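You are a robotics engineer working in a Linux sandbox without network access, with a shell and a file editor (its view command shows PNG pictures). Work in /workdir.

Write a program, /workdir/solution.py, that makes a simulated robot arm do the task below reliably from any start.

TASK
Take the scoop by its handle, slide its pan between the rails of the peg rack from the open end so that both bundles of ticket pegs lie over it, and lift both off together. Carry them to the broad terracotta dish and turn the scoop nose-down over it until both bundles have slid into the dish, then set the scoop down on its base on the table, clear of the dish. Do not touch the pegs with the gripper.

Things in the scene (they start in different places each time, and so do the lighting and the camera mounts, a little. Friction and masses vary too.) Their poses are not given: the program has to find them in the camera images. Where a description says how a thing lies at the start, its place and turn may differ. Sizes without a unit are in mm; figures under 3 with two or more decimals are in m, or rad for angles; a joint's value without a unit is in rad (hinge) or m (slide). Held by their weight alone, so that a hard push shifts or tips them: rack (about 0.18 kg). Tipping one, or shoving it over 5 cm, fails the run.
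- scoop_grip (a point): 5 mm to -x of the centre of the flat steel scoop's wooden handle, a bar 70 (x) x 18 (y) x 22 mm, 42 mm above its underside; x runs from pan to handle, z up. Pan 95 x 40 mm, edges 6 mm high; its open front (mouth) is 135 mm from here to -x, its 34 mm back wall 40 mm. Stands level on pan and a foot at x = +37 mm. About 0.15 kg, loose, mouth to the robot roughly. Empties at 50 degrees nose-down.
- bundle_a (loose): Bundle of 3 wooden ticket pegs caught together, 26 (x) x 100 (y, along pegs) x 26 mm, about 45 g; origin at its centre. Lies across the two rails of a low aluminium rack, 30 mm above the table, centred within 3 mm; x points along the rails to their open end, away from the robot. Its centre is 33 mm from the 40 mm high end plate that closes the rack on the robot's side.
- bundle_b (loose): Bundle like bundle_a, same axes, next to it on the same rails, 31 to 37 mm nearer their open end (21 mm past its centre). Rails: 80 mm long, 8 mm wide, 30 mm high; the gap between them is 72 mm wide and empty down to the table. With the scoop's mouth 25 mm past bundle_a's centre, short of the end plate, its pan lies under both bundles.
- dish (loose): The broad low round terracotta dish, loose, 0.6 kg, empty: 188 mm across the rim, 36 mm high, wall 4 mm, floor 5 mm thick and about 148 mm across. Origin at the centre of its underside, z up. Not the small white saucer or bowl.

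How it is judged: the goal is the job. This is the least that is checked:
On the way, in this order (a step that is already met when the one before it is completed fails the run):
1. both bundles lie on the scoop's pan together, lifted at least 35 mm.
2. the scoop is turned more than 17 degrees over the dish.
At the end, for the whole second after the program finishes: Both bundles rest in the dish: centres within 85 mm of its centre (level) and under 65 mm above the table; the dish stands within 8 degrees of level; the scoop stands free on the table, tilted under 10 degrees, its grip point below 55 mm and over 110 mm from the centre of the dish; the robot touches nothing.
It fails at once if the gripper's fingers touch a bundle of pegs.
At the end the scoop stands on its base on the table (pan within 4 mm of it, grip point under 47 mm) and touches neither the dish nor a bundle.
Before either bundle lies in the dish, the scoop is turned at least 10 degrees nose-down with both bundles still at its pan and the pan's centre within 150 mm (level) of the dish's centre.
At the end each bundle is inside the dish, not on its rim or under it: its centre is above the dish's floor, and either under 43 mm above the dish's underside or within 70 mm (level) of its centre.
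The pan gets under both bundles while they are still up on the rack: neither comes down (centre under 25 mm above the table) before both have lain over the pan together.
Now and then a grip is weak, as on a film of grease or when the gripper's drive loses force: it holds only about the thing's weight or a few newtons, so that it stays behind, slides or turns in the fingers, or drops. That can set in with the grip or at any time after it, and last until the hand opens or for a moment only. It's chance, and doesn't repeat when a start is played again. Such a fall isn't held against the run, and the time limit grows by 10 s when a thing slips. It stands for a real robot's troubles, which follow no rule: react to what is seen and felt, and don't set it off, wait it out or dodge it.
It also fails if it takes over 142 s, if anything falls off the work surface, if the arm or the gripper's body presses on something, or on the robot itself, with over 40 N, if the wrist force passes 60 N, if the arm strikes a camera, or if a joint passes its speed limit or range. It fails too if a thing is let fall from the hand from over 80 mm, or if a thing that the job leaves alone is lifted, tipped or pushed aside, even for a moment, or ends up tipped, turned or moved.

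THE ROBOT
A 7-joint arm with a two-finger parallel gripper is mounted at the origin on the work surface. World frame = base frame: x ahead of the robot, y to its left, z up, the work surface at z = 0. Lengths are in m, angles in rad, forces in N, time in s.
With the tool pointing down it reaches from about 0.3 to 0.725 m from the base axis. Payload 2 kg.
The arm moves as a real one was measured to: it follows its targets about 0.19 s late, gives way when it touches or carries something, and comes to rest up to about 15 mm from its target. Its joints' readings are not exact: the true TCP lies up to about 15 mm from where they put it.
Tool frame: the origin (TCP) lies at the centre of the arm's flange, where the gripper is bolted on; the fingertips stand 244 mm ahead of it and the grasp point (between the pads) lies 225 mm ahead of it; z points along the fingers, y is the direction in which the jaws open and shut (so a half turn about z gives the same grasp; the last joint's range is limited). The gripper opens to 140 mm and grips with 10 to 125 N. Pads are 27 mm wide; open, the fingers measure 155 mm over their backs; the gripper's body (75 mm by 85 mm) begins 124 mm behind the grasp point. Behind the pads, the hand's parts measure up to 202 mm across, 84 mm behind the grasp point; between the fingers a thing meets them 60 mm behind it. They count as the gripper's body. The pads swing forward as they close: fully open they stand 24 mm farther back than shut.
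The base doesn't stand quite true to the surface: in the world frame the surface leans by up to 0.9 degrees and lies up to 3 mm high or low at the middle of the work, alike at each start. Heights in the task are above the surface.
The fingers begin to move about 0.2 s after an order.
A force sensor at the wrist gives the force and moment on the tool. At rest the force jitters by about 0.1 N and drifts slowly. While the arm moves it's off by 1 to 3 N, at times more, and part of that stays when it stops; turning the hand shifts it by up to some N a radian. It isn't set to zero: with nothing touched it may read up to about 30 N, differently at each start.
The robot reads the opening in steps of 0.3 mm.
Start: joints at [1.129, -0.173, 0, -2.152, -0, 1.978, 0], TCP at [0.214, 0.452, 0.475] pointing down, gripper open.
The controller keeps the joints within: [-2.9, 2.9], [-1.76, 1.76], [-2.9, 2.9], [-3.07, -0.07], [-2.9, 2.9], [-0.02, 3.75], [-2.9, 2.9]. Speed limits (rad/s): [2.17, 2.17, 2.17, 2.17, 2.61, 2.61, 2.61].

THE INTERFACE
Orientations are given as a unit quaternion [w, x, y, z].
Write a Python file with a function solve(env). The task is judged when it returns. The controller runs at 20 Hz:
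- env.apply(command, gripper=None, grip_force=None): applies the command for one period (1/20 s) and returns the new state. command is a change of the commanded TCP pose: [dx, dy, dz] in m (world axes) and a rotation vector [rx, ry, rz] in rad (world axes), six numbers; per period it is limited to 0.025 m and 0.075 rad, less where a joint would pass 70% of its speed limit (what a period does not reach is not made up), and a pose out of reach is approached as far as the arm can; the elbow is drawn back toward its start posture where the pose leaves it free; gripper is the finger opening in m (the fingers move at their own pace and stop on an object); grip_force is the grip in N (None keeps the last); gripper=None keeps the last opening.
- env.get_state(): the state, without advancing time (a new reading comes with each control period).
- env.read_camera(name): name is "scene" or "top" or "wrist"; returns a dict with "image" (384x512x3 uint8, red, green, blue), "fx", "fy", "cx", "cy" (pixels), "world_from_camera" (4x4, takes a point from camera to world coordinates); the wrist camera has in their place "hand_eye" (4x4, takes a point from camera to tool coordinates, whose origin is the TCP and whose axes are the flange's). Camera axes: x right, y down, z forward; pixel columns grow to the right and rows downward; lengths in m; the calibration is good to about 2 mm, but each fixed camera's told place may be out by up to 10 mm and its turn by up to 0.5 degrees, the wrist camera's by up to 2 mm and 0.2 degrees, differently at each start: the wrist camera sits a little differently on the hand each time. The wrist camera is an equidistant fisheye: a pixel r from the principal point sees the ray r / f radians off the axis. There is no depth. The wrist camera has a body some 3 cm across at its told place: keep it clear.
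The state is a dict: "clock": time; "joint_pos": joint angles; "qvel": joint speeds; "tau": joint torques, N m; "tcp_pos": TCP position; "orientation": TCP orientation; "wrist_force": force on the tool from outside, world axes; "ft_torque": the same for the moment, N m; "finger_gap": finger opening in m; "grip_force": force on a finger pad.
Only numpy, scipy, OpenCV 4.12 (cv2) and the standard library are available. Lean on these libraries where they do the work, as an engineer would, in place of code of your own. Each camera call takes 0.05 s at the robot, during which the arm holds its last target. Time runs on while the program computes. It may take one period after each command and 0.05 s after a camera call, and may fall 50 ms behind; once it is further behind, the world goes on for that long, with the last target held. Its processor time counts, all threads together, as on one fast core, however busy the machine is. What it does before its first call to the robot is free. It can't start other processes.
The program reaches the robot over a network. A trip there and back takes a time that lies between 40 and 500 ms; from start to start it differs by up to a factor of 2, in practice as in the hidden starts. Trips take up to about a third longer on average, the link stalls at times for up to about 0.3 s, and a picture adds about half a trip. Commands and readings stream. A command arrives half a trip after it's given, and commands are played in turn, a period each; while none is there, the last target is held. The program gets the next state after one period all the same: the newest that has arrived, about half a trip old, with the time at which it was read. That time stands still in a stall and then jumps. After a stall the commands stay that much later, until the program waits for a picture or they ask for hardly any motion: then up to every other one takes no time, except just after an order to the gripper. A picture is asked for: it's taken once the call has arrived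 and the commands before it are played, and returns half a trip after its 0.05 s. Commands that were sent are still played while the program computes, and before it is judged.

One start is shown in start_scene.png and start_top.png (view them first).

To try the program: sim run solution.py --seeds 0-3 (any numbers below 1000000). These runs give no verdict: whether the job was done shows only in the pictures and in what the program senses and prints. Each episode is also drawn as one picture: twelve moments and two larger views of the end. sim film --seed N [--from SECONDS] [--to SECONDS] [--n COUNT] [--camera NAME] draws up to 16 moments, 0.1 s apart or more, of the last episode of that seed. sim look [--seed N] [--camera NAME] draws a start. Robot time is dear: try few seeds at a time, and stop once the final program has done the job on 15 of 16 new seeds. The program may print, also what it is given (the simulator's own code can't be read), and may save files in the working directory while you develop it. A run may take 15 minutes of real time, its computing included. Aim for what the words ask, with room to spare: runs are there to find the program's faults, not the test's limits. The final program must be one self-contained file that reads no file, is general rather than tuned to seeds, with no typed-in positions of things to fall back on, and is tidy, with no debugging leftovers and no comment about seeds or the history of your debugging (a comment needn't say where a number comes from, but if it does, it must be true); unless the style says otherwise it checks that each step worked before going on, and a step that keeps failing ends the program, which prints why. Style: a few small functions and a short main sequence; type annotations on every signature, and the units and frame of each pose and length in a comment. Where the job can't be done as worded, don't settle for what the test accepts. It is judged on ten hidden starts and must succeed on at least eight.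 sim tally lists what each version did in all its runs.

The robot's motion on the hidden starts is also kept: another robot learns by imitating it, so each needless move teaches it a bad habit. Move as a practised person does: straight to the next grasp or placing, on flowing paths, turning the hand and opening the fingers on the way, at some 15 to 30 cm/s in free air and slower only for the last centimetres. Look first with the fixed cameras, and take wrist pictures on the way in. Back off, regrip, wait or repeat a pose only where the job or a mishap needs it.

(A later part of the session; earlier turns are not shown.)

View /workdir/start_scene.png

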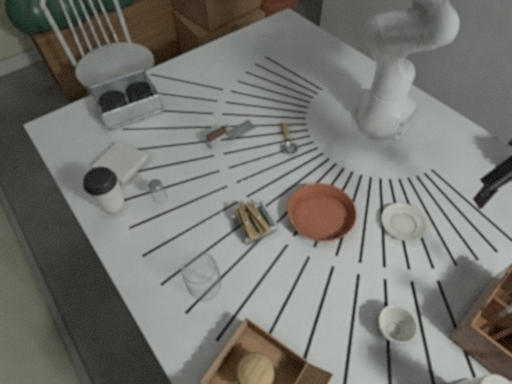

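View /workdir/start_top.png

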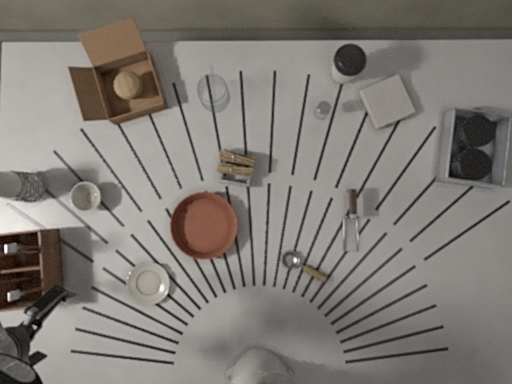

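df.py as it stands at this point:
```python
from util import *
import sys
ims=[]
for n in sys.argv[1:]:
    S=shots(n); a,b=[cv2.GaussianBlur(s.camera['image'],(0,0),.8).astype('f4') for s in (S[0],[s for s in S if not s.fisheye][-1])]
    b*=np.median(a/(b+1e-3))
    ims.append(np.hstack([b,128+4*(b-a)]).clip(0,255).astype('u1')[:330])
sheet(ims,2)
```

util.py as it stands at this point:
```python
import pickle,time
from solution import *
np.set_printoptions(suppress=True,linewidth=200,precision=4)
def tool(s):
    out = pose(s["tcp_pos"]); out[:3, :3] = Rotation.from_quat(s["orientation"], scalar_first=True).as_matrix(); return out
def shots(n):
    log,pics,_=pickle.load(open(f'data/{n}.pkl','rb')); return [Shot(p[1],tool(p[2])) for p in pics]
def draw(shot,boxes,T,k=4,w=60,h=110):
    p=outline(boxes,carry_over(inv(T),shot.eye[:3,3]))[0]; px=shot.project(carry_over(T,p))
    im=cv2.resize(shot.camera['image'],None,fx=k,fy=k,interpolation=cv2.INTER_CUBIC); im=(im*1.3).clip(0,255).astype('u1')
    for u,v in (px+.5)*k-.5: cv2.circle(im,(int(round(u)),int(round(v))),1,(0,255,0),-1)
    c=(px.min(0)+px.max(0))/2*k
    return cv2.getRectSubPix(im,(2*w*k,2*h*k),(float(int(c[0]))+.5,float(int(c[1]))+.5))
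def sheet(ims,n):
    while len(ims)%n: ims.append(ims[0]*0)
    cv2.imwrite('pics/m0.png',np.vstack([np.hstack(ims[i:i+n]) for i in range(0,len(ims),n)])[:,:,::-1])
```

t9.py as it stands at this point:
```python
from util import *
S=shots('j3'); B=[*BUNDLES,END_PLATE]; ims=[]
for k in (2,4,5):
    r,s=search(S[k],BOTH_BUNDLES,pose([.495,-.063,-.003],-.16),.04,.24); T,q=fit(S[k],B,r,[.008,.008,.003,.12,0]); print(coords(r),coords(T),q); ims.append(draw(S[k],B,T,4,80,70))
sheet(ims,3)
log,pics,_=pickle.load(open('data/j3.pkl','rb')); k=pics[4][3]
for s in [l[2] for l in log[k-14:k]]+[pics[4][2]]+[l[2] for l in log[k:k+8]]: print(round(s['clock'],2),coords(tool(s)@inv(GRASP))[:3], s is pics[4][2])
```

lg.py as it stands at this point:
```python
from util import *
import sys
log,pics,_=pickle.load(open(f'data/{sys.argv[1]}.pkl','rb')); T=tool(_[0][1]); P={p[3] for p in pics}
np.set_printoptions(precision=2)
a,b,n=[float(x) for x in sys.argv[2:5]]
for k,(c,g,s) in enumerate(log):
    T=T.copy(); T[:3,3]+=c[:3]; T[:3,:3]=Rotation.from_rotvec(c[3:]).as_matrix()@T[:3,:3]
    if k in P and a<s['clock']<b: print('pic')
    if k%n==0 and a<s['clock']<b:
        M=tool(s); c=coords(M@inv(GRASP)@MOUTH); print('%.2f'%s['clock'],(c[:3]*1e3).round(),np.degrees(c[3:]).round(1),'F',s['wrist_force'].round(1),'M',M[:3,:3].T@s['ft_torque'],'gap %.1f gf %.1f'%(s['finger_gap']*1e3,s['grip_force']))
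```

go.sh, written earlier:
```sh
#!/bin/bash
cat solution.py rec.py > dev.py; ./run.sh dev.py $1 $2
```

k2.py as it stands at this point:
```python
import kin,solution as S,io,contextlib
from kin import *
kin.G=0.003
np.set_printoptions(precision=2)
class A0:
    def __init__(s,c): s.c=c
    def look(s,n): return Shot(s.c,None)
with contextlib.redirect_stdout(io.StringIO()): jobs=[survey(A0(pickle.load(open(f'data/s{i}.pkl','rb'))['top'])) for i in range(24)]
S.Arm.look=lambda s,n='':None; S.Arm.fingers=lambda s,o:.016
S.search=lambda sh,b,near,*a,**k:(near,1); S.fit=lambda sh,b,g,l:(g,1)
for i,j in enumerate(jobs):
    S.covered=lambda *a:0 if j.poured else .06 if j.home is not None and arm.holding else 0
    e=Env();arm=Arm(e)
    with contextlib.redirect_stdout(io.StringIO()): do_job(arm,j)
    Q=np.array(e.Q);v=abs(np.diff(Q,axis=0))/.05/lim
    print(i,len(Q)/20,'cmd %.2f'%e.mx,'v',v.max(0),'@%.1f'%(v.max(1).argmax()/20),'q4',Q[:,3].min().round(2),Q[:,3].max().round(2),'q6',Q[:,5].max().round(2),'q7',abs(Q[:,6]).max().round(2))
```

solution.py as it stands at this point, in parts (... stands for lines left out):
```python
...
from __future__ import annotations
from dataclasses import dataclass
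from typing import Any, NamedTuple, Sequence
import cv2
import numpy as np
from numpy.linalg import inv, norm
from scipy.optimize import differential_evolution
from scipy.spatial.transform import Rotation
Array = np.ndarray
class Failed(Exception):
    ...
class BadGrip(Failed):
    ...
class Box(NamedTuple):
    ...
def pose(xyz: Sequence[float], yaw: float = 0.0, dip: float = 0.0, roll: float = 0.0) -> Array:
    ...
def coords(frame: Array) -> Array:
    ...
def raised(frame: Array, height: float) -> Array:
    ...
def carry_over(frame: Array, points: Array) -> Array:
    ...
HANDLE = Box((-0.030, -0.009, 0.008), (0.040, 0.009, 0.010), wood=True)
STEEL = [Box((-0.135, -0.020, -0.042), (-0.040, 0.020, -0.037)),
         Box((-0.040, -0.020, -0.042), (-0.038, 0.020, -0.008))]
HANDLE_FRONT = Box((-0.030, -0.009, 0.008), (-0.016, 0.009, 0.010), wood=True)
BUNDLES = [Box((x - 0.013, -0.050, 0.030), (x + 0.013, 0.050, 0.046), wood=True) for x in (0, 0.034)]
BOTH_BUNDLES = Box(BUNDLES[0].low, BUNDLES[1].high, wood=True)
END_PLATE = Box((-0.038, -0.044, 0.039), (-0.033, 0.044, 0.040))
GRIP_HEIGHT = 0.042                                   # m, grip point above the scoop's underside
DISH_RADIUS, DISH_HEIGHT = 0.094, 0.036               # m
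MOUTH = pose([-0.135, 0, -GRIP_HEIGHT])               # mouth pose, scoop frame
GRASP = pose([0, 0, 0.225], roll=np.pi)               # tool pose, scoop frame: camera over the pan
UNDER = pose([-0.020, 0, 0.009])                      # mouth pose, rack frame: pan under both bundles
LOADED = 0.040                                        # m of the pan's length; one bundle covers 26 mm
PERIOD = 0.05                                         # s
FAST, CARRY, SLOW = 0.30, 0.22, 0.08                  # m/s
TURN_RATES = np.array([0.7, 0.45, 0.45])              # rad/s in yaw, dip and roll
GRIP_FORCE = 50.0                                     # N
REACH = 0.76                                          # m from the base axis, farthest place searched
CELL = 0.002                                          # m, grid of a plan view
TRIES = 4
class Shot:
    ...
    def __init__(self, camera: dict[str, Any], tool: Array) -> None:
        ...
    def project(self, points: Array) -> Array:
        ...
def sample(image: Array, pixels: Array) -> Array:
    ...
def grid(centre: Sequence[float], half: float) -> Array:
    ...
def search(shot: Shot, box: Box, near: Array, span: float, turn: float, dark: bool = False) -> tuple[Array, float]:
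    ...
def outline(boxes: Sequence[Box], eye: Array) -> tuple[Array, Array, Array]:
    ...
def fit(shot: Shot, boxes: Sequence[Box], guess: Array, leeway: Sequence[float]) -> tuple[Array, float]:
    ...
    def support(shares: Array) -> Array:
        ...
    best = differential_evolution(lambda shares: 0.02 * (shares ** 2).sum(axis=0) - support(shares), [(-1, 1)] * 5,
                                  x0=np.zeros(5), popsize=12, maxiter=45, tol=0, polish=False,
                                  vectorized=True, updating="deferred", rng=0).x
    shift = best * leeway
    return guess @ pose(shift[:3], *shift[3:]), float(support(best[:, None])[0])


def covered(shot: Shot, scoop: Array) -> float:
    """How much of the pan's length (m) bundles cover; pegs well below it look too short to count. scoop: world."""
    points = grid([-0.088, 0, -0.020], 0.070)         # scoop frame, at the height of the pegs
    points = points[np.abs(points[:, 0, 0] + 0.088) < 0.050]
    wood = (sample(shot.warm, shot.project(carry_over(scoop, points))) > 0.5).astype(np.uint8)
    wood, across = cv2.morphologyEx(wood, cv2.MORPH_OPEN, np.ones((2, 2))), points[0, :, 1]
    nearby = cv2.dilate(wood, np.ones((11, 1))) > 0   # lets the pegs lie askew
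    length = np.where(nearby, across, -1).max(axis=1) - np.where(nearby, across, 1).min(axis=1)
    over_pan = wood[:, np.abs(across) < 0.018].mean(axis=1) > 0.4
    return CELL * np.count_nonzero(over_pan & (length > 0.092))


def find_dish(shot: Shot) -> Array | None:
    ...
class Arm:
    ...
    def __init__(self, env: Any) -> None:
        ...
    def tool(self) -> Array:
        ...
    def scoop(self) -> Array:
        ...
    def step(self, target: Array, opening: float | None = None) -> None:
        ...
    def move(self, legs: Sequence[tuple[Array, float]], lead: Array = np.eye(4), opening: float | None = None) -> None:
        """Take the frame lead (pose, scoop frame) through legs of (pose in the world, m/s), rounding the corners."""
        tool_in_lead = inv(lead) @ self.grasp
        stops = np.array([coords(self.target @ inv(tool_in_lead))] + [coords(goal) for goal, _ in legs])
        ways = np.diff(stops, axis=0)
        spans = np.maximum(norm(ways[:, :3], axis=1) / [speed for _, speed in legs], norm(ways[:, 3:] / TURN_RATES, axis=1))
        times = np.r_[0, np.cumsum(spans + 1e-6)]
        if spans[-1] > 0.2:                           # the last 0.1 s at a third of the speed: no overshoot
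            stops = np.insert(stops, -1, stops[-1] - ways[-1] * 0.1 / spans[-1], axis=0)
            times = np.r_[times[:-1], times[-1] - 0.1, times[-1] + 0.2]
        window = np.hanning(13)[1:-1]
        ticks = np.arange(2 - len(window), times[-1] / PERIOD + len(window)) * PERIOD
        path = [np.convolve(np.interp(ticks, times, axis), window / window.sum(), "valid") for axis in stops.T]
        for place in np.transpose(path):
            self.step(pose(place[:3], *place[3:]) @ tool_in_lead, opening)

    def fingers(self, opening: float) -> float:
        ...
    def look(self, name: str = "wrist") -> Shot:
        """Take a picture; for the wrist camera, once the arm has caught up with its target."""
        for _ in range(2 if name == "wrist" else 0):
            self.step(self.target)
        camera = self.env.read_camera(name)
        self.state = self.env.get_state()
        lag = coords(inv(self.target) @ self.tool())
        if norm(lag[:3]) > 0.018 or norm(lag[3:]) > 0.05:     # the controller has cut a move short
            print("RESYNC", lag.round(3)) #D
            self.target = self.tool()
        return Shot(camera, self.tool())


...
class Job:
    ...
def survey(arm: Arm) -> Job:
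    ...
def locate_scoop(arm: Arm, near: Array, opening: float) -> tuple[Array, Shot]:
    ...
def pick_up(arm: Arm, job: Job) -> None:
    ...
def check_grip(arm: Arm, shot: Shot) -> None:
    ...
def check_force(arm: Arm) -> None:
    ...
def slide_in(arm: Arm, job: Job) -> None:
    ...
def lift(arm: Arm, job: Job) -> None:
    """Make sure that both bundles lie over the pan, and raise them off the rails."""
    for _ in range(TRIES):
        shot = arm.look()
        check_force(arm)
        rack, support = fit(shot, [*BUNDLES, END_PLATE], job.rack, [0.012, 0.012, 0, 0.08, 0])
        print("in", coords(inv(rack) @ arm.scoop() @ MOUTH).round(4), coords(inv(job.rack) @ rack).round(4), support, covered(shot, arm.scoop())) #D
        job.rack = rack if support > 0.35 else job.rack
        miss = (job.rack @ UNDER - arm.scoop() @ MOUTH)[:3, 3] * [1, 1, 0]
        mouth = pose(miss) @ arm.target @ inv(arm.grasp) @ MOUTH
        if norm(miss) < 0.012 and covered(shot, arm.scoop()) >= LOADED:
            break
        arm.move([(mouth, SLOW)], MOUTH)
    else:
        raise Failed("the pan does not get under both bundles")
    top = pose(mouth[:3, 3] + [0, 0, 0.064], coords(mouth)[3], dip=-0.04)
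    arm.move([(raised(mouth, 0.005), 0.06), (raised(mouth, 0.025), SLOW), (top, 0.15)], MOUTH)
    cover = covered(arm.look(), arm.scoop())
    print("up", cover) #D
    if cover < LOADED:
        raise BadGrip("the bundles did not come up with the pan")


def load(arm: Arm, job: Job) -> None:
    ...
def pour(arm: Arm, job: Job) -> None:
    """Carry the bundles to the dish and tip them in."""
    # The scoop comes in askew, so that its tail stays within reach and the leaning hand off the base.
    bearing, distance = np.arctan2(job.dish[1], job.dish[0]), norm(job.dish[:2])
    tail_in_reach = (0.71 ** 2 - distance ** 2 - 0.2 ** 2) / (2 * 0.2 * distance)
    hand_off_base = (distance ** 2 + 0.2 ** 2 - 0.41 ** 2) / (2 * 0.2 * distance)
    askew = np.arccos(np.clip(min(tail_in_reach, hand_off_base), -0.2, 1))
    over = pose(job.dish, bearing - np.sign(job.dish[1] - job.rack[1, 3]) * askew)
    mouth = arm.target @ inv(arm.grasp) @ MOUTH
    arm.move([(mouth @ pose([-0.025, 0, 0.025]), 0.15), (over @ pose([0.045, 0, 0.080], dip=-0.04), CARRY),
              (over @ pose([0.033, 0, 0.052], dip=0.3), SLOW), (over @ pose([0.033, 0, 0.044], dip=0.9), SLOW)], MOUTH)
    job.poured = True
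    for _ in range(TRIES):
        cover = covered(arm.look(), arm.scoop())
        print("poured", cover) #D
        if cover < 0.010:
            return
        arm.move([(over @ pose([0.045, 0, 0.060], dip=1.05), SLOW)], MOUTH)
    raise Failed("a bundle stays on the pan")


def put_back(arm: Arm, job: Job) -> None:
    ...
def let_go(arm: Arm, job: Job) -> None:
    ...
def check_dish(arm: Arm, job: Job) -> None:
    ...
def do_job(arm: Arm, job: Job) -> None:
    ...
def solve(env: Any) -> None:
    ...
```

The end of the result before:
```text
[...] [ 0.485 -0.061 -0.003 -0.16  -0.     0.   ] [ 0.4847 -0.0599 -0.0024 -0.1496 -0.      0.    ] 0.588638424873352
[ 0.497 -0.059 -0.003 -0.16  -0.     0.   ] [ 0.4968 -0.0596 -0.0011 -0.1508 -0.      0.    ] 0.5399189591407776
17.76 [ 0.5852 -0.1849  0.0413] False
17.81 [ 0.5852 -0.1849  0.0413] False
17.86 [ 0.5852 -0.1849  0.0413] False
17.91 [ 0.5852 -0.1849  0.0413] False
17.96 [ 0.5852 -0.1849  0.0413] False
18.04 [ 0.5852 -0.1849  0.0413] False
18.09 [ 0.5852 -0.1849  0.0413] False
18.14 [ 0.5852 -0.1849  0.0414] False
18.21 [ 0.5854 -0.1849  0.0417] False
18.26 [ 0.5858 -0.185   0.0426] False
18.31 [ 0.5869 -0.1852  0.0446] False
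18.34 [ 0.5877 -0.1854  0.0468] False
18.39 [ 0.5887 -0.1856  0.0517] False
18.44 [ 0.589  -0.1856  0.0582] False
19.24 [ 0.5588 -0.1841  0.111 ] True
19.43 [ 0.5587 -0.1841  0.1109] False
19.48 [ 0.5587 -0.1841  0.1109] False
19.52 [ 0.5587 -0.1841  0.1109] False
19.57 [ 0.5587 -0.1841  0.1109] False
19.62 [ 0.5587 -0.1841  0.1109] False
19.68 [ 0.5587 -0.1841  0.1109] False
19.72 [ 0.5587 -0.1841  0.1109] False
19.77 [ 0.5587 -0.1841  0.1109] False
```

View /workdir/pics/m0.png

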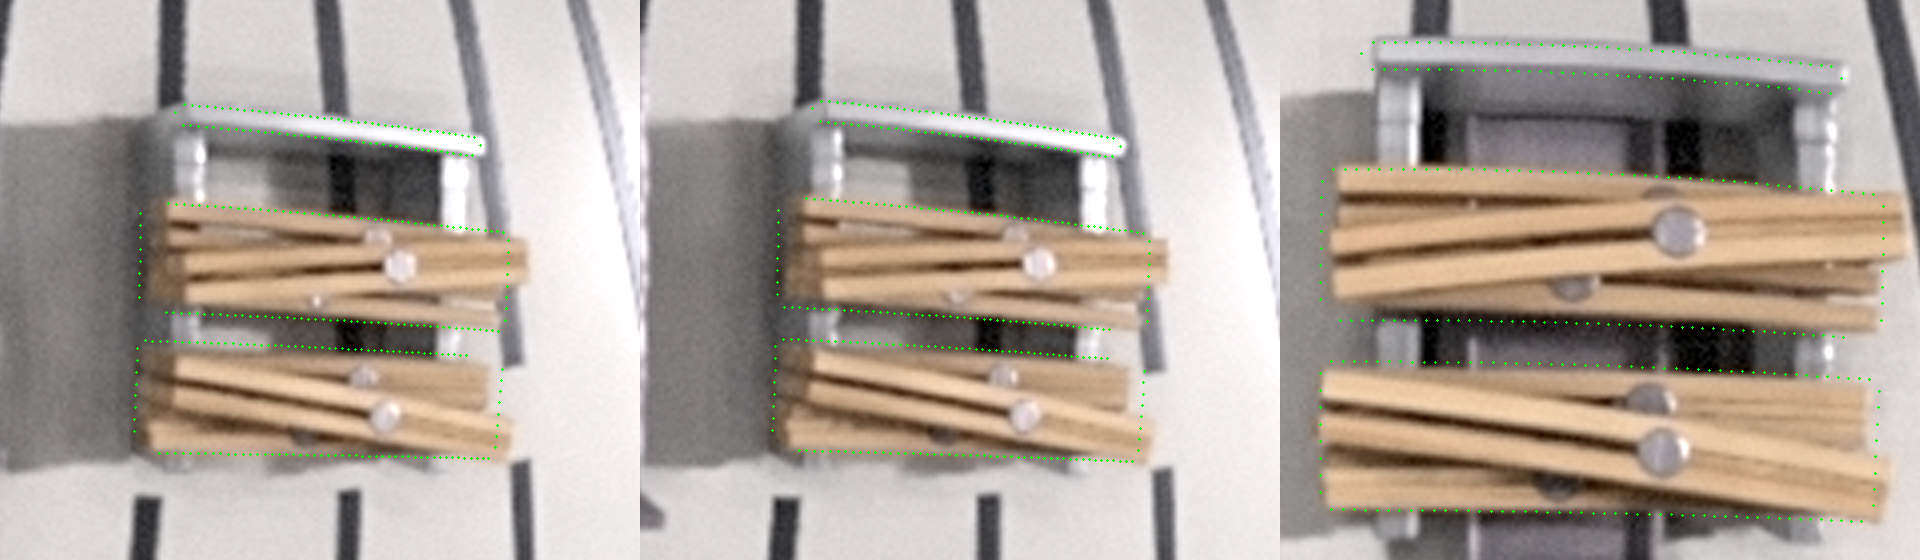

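```bash
cd /workdir; python3 - <<'E'
s=open('solution.py').read()
a=s.index("        if spans[-1] > 0.2:"); b=s.index("        for place in np.transpose")
s=s[:a]+'''        end, finish = times[-1], min(times[-1] / 2, 0.1)      # s; the finish is taken at a third of the speed
        window = np.hanning(13)[1:-1]
        ticks = np.arange(2 - len(window), (end + 2 * finish) / PERIOD + len(window)) * PERIOD
        ticks = np.interp(ticks, [0, end - finish, end + 2 * finish], [0, end - finish, end])
        path = [np.convolve(np.interp(ticks, times, axis), window / window.sum(), "valid") for axis in stops.T]
'''+s[b:]
s=s.replace('range(2 if name','range(4 if name')
s=s.replace('''def covered(shot: Shot, scoop: Array) -> float:
    """How much of the pan's length (m) bundles cover; pegs well below it look too short to count. scoop: world."""
''','''def covered(shot: Shot, scoop: Array, over_dish: bool = False) -> float:
    """How much (m) of the pan of a scoop (pose, world) bundles cover; pegs well below it look too short to count."""
    colour = shot.warm - shot.clay if over_dish else shot.warm
''').replace("(sample(shot.warm, shot.project(carry_over(scoop","(sample(colour, shot.project(carry_over(scoop")
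s=s.replace('''covered(arm.look(), arm.scoop())
        print("poured"''','''covered(arm.look(), arm.scoop(), over_dish=True)
        print("poured"''').replace("if cover < 0.010:","if cover < 0.018:")
open('solution.py','w').write(s)
E
python3 k2.py | awk '{print $1,$2,$4}' | tr '\n' ';'; ./go.sh 100-107 n | grep -v '\[wrist\|\[top\|survey\|workdir\|printed'; python3 df.py n10{0..7}
```

View /workdir/pics/m0.png

```text
seed 100: ran (35.48 s, 0.71 s of it while the program computed)
  peaks (forces smoothed over 0.04 s; joint_speed as a share of its limit): {'wrist_N': 4.23, 'joint_speed': 0.6}
    scoop [ 0.6152 -0.34    0.0382  0.0724 -0.      0.    ] 0.7789677381515503 0.49892520904541016
    grasp [ 0.0003  0.     -0.0033 -0.      0.003  -0.    ] 0.016116
    held [-0.001  -0.0016  0.      0.0053 -0.0324  0.    ] 0.5421944260597229
    rack [ 0.4469  0.0398 -0.0026 -0.249  -0.      0.    ] [-0.0017  0.0056  0.0012 -0.009  -0.      0.    ] 0.8736431002616882 0.5509809851646423
    in [-0.0171 -0.0067  0.0032 -0.002   0.0191 -0.0074] [-0.0007  0.0036  0.     -0.0023 -0.      0.    ] 0.46335408091545105 0.068
    up 0.06
    poured 0.0
    held [-0.0016 -0.0011 -0.      0.0031 -0.0237  0.    ] 0.5964640378952026
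    scoop [ 0.611  -0.3378  0.0358  0.0744 -0.      0.    ] 0.8110887408256531 0.5101572871208191
    dish [0.618 0.154 0.   ] 0.006595999999999999
    Done: the bundles are in the dish and the scoop stands on the table.
seed 101: ran (47.23 s, 0.63 s of it while the program computed)
  peaks (forces smoothed over 0.04 s; joint_speed as a share of its limit): {'wrist_N': 8.76, 'joint_speed': 0.34}
    scoop [ 0.5866 -0.3015  0.0277  0.1794 -0.      0.    ] 0.8791940808296204 0.6549959778785706
    grasp [ 0.0024 -0.     -0.0014  0.      0.0029  0.    ] 0.017696
    held [-0.0039 -0.0003 -0.      0.028  -0.0982  0.    ] 0.537156343460083
    Gripping again: the scoop has turned in the fingers.
    scoop [ 0.6777 -0.1938  0.0254 -0.021  -0.      0.    ] 0.9243241548538208 0.6671286821365356
    grasp [ 0.0012 -0.     -0.0037  0.      0.0106  0.    ] 0.016748
    held [-0.0008  0.0001  0.      0.0208 -0.1024  0.    ] 0.5686520934104919
    Gripping again: the scoop has turned in the fingers.
    scoop [ 0.6773 -0.1988  0.0267 -0.0367 -0.      0.    ] 0.9247065186500549 0.6617057919502258
    grasp [ 0.0011  0.     -0.0035 -0.      0.0108  0.    ] 0.017696
    held [-0.0004 -0.0003  0.      0.0186 -0.0856  0.    ] 0.5582370758056641
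    Gripping again: the scoop has turned in the fingers.
    scoop [ 0.6771 -0.1983  0.0265 -0.0346 -0.      0.    ] 0.9198417663574219 0.6606529951095581
    grasp [ 0.001   0.     -0.0036 -0.      0.0107 -0.    ] 0.016748
    held [ 0.0001  0.0001  0.      0.0216 -0.0917  0.    ] 0.5650265216827393
    Gripping again: the scoop has turned in the fingers.
    Stopped: the grip keeps failing.
seed 102: ran (47.96 s, 0.69 s of it while the program computed)
  peaks (forces smoothed over 0.04 s; joint_speed as a share of its limit): {'wrist_N': 3.37, 'joint_speed': 0.36}
    scoop [ 0.5583 -0.348   0.0253  0.1689 -0.      0.    ] 0.872036337852478 0.6219027638435364
    grasp [-0.0013 -0.     -0.0022  0.      0.0021  0.    ] 0.016748
    held [-0.0028 -0.0002  0.      0.0208 -0.1096 -0.    ] 0.6261016130447388
    Gripping again: the scoop has turned in the fingers.
    scoop [ 0.5495 -0.1222  0.023  -0.0382 -0.      0.    ] 0.9597205519676208 0.6821802854537964
    grasp [ 0.0002 -0.     -0.0036 -0.      0.0085  0.    ] 0.017064
    held [-0.0003 -0.     -0.      0.0205 -0.1106  0.    ] 0.6429925560951233
    Gripping again: the scoop has turned in the fingers.
    scoop [ 0.5562 -0.124   0.0235 -0.0378 -0.      0.    ] 0.9767578840255737 0.6742058396339417
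    grasp [ 0.0011 -0.     -0.0031  0.      0.0111 -0.    ] 0.01738
    held [-0.0011  0.0003  0.      0.0216 -0.1054  0.    ] 0.6485729217529297
    Gripping again: the scoop has turned in the fingers.
    scoop [ 0.5549 -0.1228  0.0238 -0.041  -0.      0.    ] 0.9773487448692322 0.6704840660095215
    grasp [ 0.0011  0.     -0.0028 -0.      0.0114  0.    ] 0.01738
    held [-0.0011  0.0003  0.      0.0199 -0.1047  0.    ] 0.6497226357460022
    Gripping again: the scoop has turned in the fingers.
    Stopped: the grip keeps failing.
seed 103: ran (34.92 s, 0.69 s of it while the program computed)
  peaks (forces smoothed over 0.04 s; joint_speed as a share of its limit): {'wrist_N': 4.52, 'joint_speed': 0.51}
    scoop [ 0.4647  0.3066  0.0372 -0.0103 -0.      0.    ] 0.735602855682373 0.5786008238792419
    grasp [-0.0008 -0.     -0.003   0.      0.0038  0.    ] 0.017696
    held [-0.0021  0.0003  0.     -0.0109 -0.0188  0.    ] 0.5690768957138062
    rack [ 0.5807 -0.108  -0.0037 -0.0846 -0.      0.    ] [-0.0033 -0.0089  0.0011 -0.0046 -0.      0.    ] 0.720602810382843 0.5090165734291077
    in [-0.017   0.0033  0.0051 -0.005   0.0172  0.008 ] [-0.0019 -0.0016  0.      0.0166 -0.      0.    ] 0.436177134513855 0.066
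    up 0.056
    poured 0.0
    held [-0.002   0.0004  0.     -0.0122 -0.0205  0.    ] 0.5983659029006958
    scoop [ 0.4631  0.3036  0.0366 -0.0045 -0.      0.    ] 0.7067115306854248 0.5728532075881958
    dish [ 0.52  -0.262  0.   ] 0.005752
    Done: the bundles are in the dish and the scoop stands on the table.
seed 104: ran (53.01 s, 1.08 s of it while the program computed)
  peaks (forces smoothed over 0.04 s; joint_speed as a share of its limit): {'wrist_N': 29.18, 'joint_speed': 0.64}
    scoop [ 0.5397  0.3079  0.0382  0.0925 -0.      0.    ] 0.7108272314071655 0.5813860893249512
    grasp [ 0.0048 -0.     -0.0032  0.      0.0072 -0.    ] 0.016116
    held [-0.0004 -0.0007  0.     -0.006  -0.0223 -0.    ] 0.5965545177459717
    rack [ 0.5933  0.0768 -0.0038 -0.0732 -0.      0.    ] [ 0.002  -0.005   0.      0.0068 -0.      0.    ] 0.8962587714195251 0.5039417743682861
    RESYNC [ 0.011  0.007 -0.062  0.011 -0.142 -0.021]
    in [ 0.0353 -0.0088  0.0549 -0.0024  0.1416 -0.0208] [-0.0041 -0.002   0.     -0.0087 -0.      0.    ] 0.33793357014656067 0.0
    RESYNC [-0.009 -0.006  0.048 -0.027  0.137  0.013]
    in [-0.0521  0.0066  0.0211  0.0024  0.004  -0.0116] [-0.0081 -0.0016  0.      0.0105 -0.      0.    ] 0.4622119069099426 0.05
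    RESYNC [-0.018 -0.003  0.006  0.011  0.009  0.001]
    in [-0.0408  0.005   0.0161 -0.0096 -0.0054 -0.0106] [ 0.0004 -0.0002  0.      0.0004 -0.      0.    ] 0.4444197714328766 0.058
    in [-0.0182  0.002   0.0159 -0.0292 -0.0056 -0.0108] [-0.0017 -0.0003  0.      0.0123 -0.      0.    ] 0.3947414755821228 0.064
    up 0.026000000000000002
    Gripping again: the bundles did not come up with the pan.
    scoop [ 0.7574  0.0684  0.0293  0.0142 -0.      0.    ] 0.6008909940719604 0.5546697974205017
    grasp [ 0.0009  0.      0.002   0.      0.015  -0.    ] 0.01738
    RESYNC [ 0.014  0.003  0.011 -0.018  0.007 -0.   ]
    in [-0.0197 -0.0055 -0.0016  0.0675 -0.007   0.0001] [ 0.012  -0.0007  0.     -0.0496 -0.      0.    ] 0.2037949413061142 0.068
    in [-0.0319  0.0009 -0.0015  0.0431 -0.0072 -0.0004] [ 0.012  -0.0017  0.     -0.0253 -0.      0.    ] 0.22561092674732208 0.068
    up 0.062
    poured 0.0
    held [ 0.0012  0.0009 -0.     -0.0027 -0.0685 -0.    ] 0.610182523727417
    scoop [ 0.5395  0.3127  0.0365  0.1186 -0.      0.    ] 0.7448078393936157 0.6039501428604126
    dish [ 0.522 -0.158  0.   ] 0.00596
    Done: the bundles are in the dish and the scoop stands on the table.
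seed 105: ran (34.02 s, 0.68 s of it while the program computed)
  peaks (forces smoothed over 0.04 s; joint_speed as a share of its limit): {'wrist_N': 3.95, 'joint_speed': 0.55}
    scoop [ 0.6268  0.3061  0.0368 -0.0082 -0.      0.    ] 0.8743155002593994 0.6452690362930298
    grasp [ 0.0013  0.     -0.0039 -0.      0.013   0.    ] 0.016116
    held [ 0.0014  0.0007  0.      0.0088 -0.0183 -0.    ] 0.6166180372238159
    rack [ 0.5312  0.0618 -0.0022  0.0514 -0.      0.    ] [ 0.0001 -0.0044  0.003  -0.0286 -0.      0.    ] 0.8828818202018738 0.567169725894928
    in [-0.0175 -0.0013  0.0042 -0.0179  0.0175 -0.0205] [-0.0016 -0.0031  0.      0.0131 -0.      0.    ] 0.540060818195343 0.06
    up 0.056
    poured 0.004
    held [ 0.0014  0.0013 -0.      0.0127 -0.0177  0.    ] 0.6477557420730591
    scoop [ 0.6274  0.3019  0.0345  0.007  -0.      0.    ] 0.8652635812759399 0.635437548160553
    dish [ 0.524 -0.344  0.   ] 0.008284
    Done: the bundles are in the dish and the scoop stands on the table.
seed 106: ran (32.71 s, 0.68 s of it while the program computed)
  peaks (forces smoothed over 0.04 s; joint_speed as a share of its limit): {'wrist_N': 3.15, 'joint_speed': 0.7}
    scoop [ 0.7045  0.179   0.0364 -0.4019 -0.      0.    ] 0.5986341238021851 0.5357674360275269
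    grasp [ 0.0065  0.     -0.0032  0.      0.0153 -0.    ] 0.016116
    held [ 0.0012 -0.0014  0.     -0.0076 -0.0271 -0.    ] 0.5281296968460083
    rack [ 0.4244 -0.0727 -0.0052  0.032  -0.      0.    ] [-0.0044 -0.0033  0.0005 -0.048  -0.      0.    ] 0.9585813283920288 0.4831886291503906
    in [-0.0152  0.0014  0.004   0.0047  0.0192  0.0084] [-0.0026  0.0003  0.      0.0047 -0.      0.    ] 0.4816910922527313 0.064
    up 0.058
    poured 0.0
    held [ 0.0016 -0.0013 -0.      0.0008 -0.021  -0.    ] 0.5470160245895386
    scoop [ 0.7029  0.1724  0.0307 -0.4014 -0.      0.    ] 0.6140710115432739 0.5157687067985535
    dish [ 0.462 -0.346  0.   ] 0.006803999999999999
    Done: the bundles are in the dish and the scoop stands on the table.
seed 107: ran (32.56 s, 0.66 s of it while the program computed)
  peaks (forces smoothed over 0.04 s; joint_speed as a share of its limit): {'wrist_N': 4.6, 'joint_speed': 0.6}
    scoop [ 0.4747 -0.3829  0.0383  0.1381 -0.      0.    ] 0.9115899801254272 0.6972745656967163
    grasp [-0.0023 -0.     -0.0028 -0.     -0.001  -0.    ] 0.016116
    held [ 0.0013 -0.0007  0.      0.0141 -0.0386  0.    ] 0.5628171563148499
    rack [ 0.5009 -0.1016 -0.005  -0.0857 -0.      0.    ] [ 0.0036  0.0077 -0.0014 -0.0057 -0.      0.    ] 0.902032196521759 0.4725832939147949
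    in [-0.0196 -0.0019  0.0036  0.0183  0.018   0.0133] [ 0.0007  0.0043  0.     -0.0079 -0.      0.    ] 0.510665237903595 0.06
    up 0.054
    poured 0.0
    held [ 0.0014 -0.0003  0.      0.0093 -0.0386  0.    ] 0.6321016550064087
    scoop [ 0.4727 -0.3829  0.0369  0.1373 -0.      0.    ] 0.9472989439964294 0.6924053430557251
    dish [0.4   0.142 0.   ] 0.00754
    Done: the bundles are in the dish and the scoop stands on the table.
8 run
Traceback (most recent call last):
  File "/workdir/k2.py", line 14, in <module>
    with contextlib.redirect_stdout(io.StringIO()): do_job(arm,j)
                                                    ~~~~~~^^^^^^^
  File "/workdir/solution.py", line 485, in do_job
    pour(arm, job)
    ~~~~^^^^^^^^^^
  File "/workdir/solution.py", line 426, in pour
    cover = covered(arm.look(), arm.scoop(), over_dish=True)
TypeError: <lambda>() got an unexpected keyword argument 'over_dish'
```

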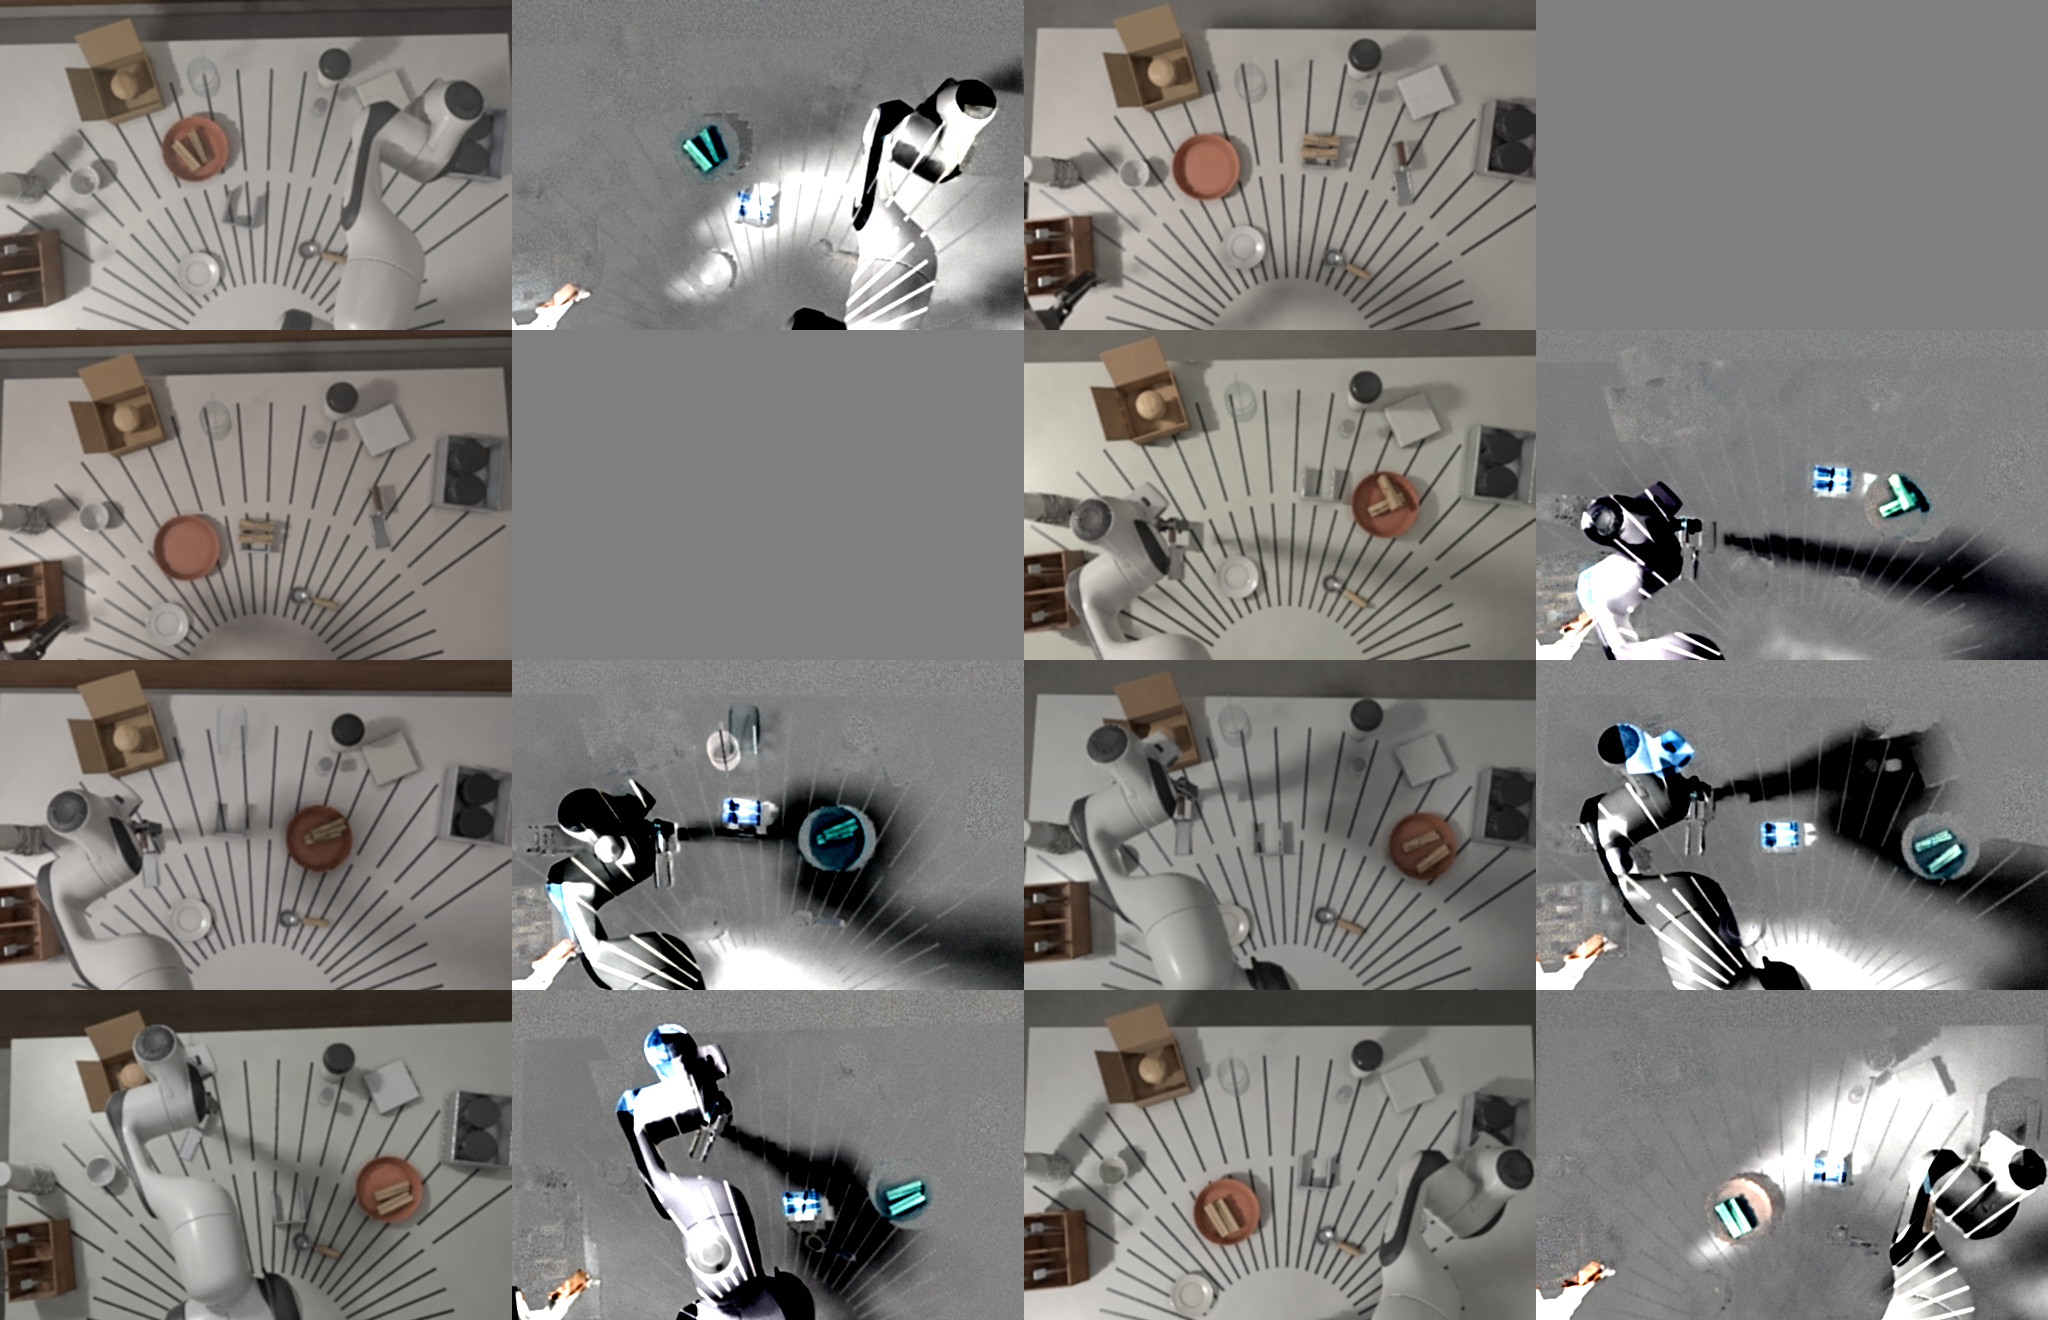

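```bash
cd /workdir; sed -i 's/lambda \*a:0 if/lambda *a,**k:0 if/' k2.py; cat > t9.py <<'E'
from util import *
ims=[]
for n,x in (('n101',(.5866,-.3015,.18)),('n102',(.5583,-.348,.17)),('n107',(.4747,-.383,.138))):
    S=shots(n); B=[HANDLE,*STEEL]
    T,q=fit(S[1],B,pose([x[0],x[1],.042],x[2]),[.008,.008,.018,.12,0]); print(coords(T),q,S[1].camera['fx']); ims.append(draw(S[1],B,T,6,28,100))
    G=S[2].tool@inv(GRASP); ims.append(draw(S[2],B,G,6,28,100))
sheet(ims,6)
E
python3 t9.py; sim film --seed 104 --from 10 --to 14.5 --n 12 --camera scene; python3 lg.py n104 10 15 3
```

View /workdir/pics/m0.png

View /workdir/pics/part_2_104.png

```text
[ 0.5872 -0.3012  0.0262  0.1806 -0.      0.    ] 0.6587563157081604 297.3186396354542
[ 0.5583 -0.3481  0.0247  0.1688 -0.      0.    ] 0.6228590607643127 297.3186396354542
[ 0.4747 -0.3829  0.0382  0.1379 -0.      0.    ] 0.6962205171585083 297.3186396354542
picture: /workdir/pics/part_2_104.png
10.02 [537. 184.  70.] [-4.7  0.7 -0.5] F [  1.7 -11.7  10.4] M [-0.12 -0.23 -0.21] gap 16.1 gf 50.3
10.20 [538. 183.  71.] [-4.9  0.7 -0.5] F [  2.1 -10.6   9.9] M [-0.07 -0.25 -0.21] gap 16.1 gf 50.3
10.36 [549. 178.  70.] [-5.5  2.1 -0.1] F [  2.8 -11.2  10.4] M [-0.06 -0.38 -0.21] gap 16.1 gf 50.2
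10.46 [564. 171.  70.] [-6.   4.3  0.2] F [  5.1 -11.1  10.6] M [-0.07 -0.37 -0.22] gap 16.1 gf 50.2
10.59 [583. 158.  70.] [-6.7  7.4  0.4] F [  2.2 -10.4   8.8] M [-0.02 -0.76 -0.23] gap 16.1 gf 50.3
10.81 [612. 131.  71.] [-7.5 13.   0.4] F [  1.4 -11.5  10.4] M [-0.09 -0.98 -0.23] gap 16.1 gf 50.3
10.90 [623. 120.  71.] [-7.7 15.3  0.3] F [  2.1 -11.5   9.6] M [-0.11 -1.07 -0.25] gap 16.1 gf 50.3
11.10 [647.  97.  69.] [-7.8 20.4  0.2] F [  1.2 -12.4  10.7] M [-0.18 -0.98 -0.26] gap 16.1 gf 50.3
11.20 [655.  87.  64.] [-7.8 22.6  0. ] F [  1.9 -11.1  11.1] M [-0.19 -1.04 -0.26] gap 16.1 gf 50.3
11.40 [665.  78.  45.] [-7.8 26.4  0. ] F [ 1.  -9.8 16.3] M [-0.1  -0.33 -0.26] gap 16.1 gf 50.9
11.51 [672.  77.  38.] [-7.7 28.8  0.3] F [  1.  -10.9  18.8] M [-0.07 -0.1  -0.28] gap 16.1 gf 51.1
11.66 [676.  76.  32.] [-7.7 31.   0.6] F [  1.1 -10.6  22.5] M [-0.02  0.91 -0.31] gap 16.1 gf 51.2
11.86 [676.  76.  31.] [-7.8 31.2  0.9] F [  3.  -10.8  23.8] M [-0.12  1.98 -0.3 ] gap 16.1 gf 51.2
11.97 [672.  75.  32.] [-8.1 30.   0.8] F [  3.5 -10.8  24.5] M [-0.07  2.25 -0.3 ] gap 16.1 gf 51.5
12.15 [662.  71.  38.] [-8.  26.7  0.5] F [  3.3 -12.1  26.6] M [-0.4   2.46 -0.26] gap 16.1 gf 51.9
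12.30 [651.  67.  42.] [-7.8 23.   0. ] F [  4.  -13.6  26.4] M [-0.59  2.01 -0.23] gap 16.1 gf 52.6
12.43 [642.  66.  41.] [-7.5 19.5 -0.3] F [  3.  -12.   27.3] M [-0.66  1.87 -0.19] gap 16.1 gf 54.0
12.61 [634.  65.  40.] [-7.  15.5 -0.7] F [  3.9 -13.5  31.1] M [-0.66  2.25 -0.15] gap 16.1 gf 56.6
12.72 [631.  65.  43.] [-6.6 13.5 -0.8] F [  4.7 -13.1  31.6] M [-0.9   2.47 -0.15] gap 16.1 gf 57.2
12.88 [627.  64.  47.] [-6.  11.4 -0.9] F [  5.9 -14.1  33.9] M [-0.91  2.89 -0.09] gap 16.4 gf 58.1
13.06 [623.  64.  51.] [-5.4  9.5 -1. ] F [  5.8 -14.9  36.8] M [-1.13  2.88 -0.05] gap 16.4 gf 59.0
pic
14.09 [618.  64.  55.] [-4.8  7.7 -1.2] F [  4.8 -14.5  38.2] M [-1.24  2.62 -0.04] gap 16.4 gf 59.7
14.25 [618.  64.  55.] [-4.8  7.7 -1.2] F [  5.  -14.4  38.3] M [-1.25  2.61 -0.05] gap 16.4 gf 59.7
14.40 [618.  64.  55.] [-4.8  7.7 -1.2] F [  4.9 -14.4  38.4] M [-1.25  2.61 -0.04] gap 16.4 gf 59.7
14.52 [618.  64.  55.] [-4.8  7.7 -1.2] F [  5.  -14.4  38.4] M [-1.24  2.61 -0.04] gap 16.4 gf 59.7
14.65 [618.  64.  55.] [-4.8  7.7 -1.2] F [  4.8 -14.3  38.4] M [-1.26  2.62 -0.04] gap 16.4 gf 59.7
14.73 [618.  64.  55.] [-4.8  7.7 -1.2] F [  4.9 -14.8  38.3] M [-1.34  2.62 -0.05] gap 16.4 gf 59.7
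14.96 [618.  64.  54.] [-4.8  7.7 -1.2] F [  5.2 -15.5  40.4] M [-1.59  2.94 -0.05] gap 16.4 gf 59.9
```

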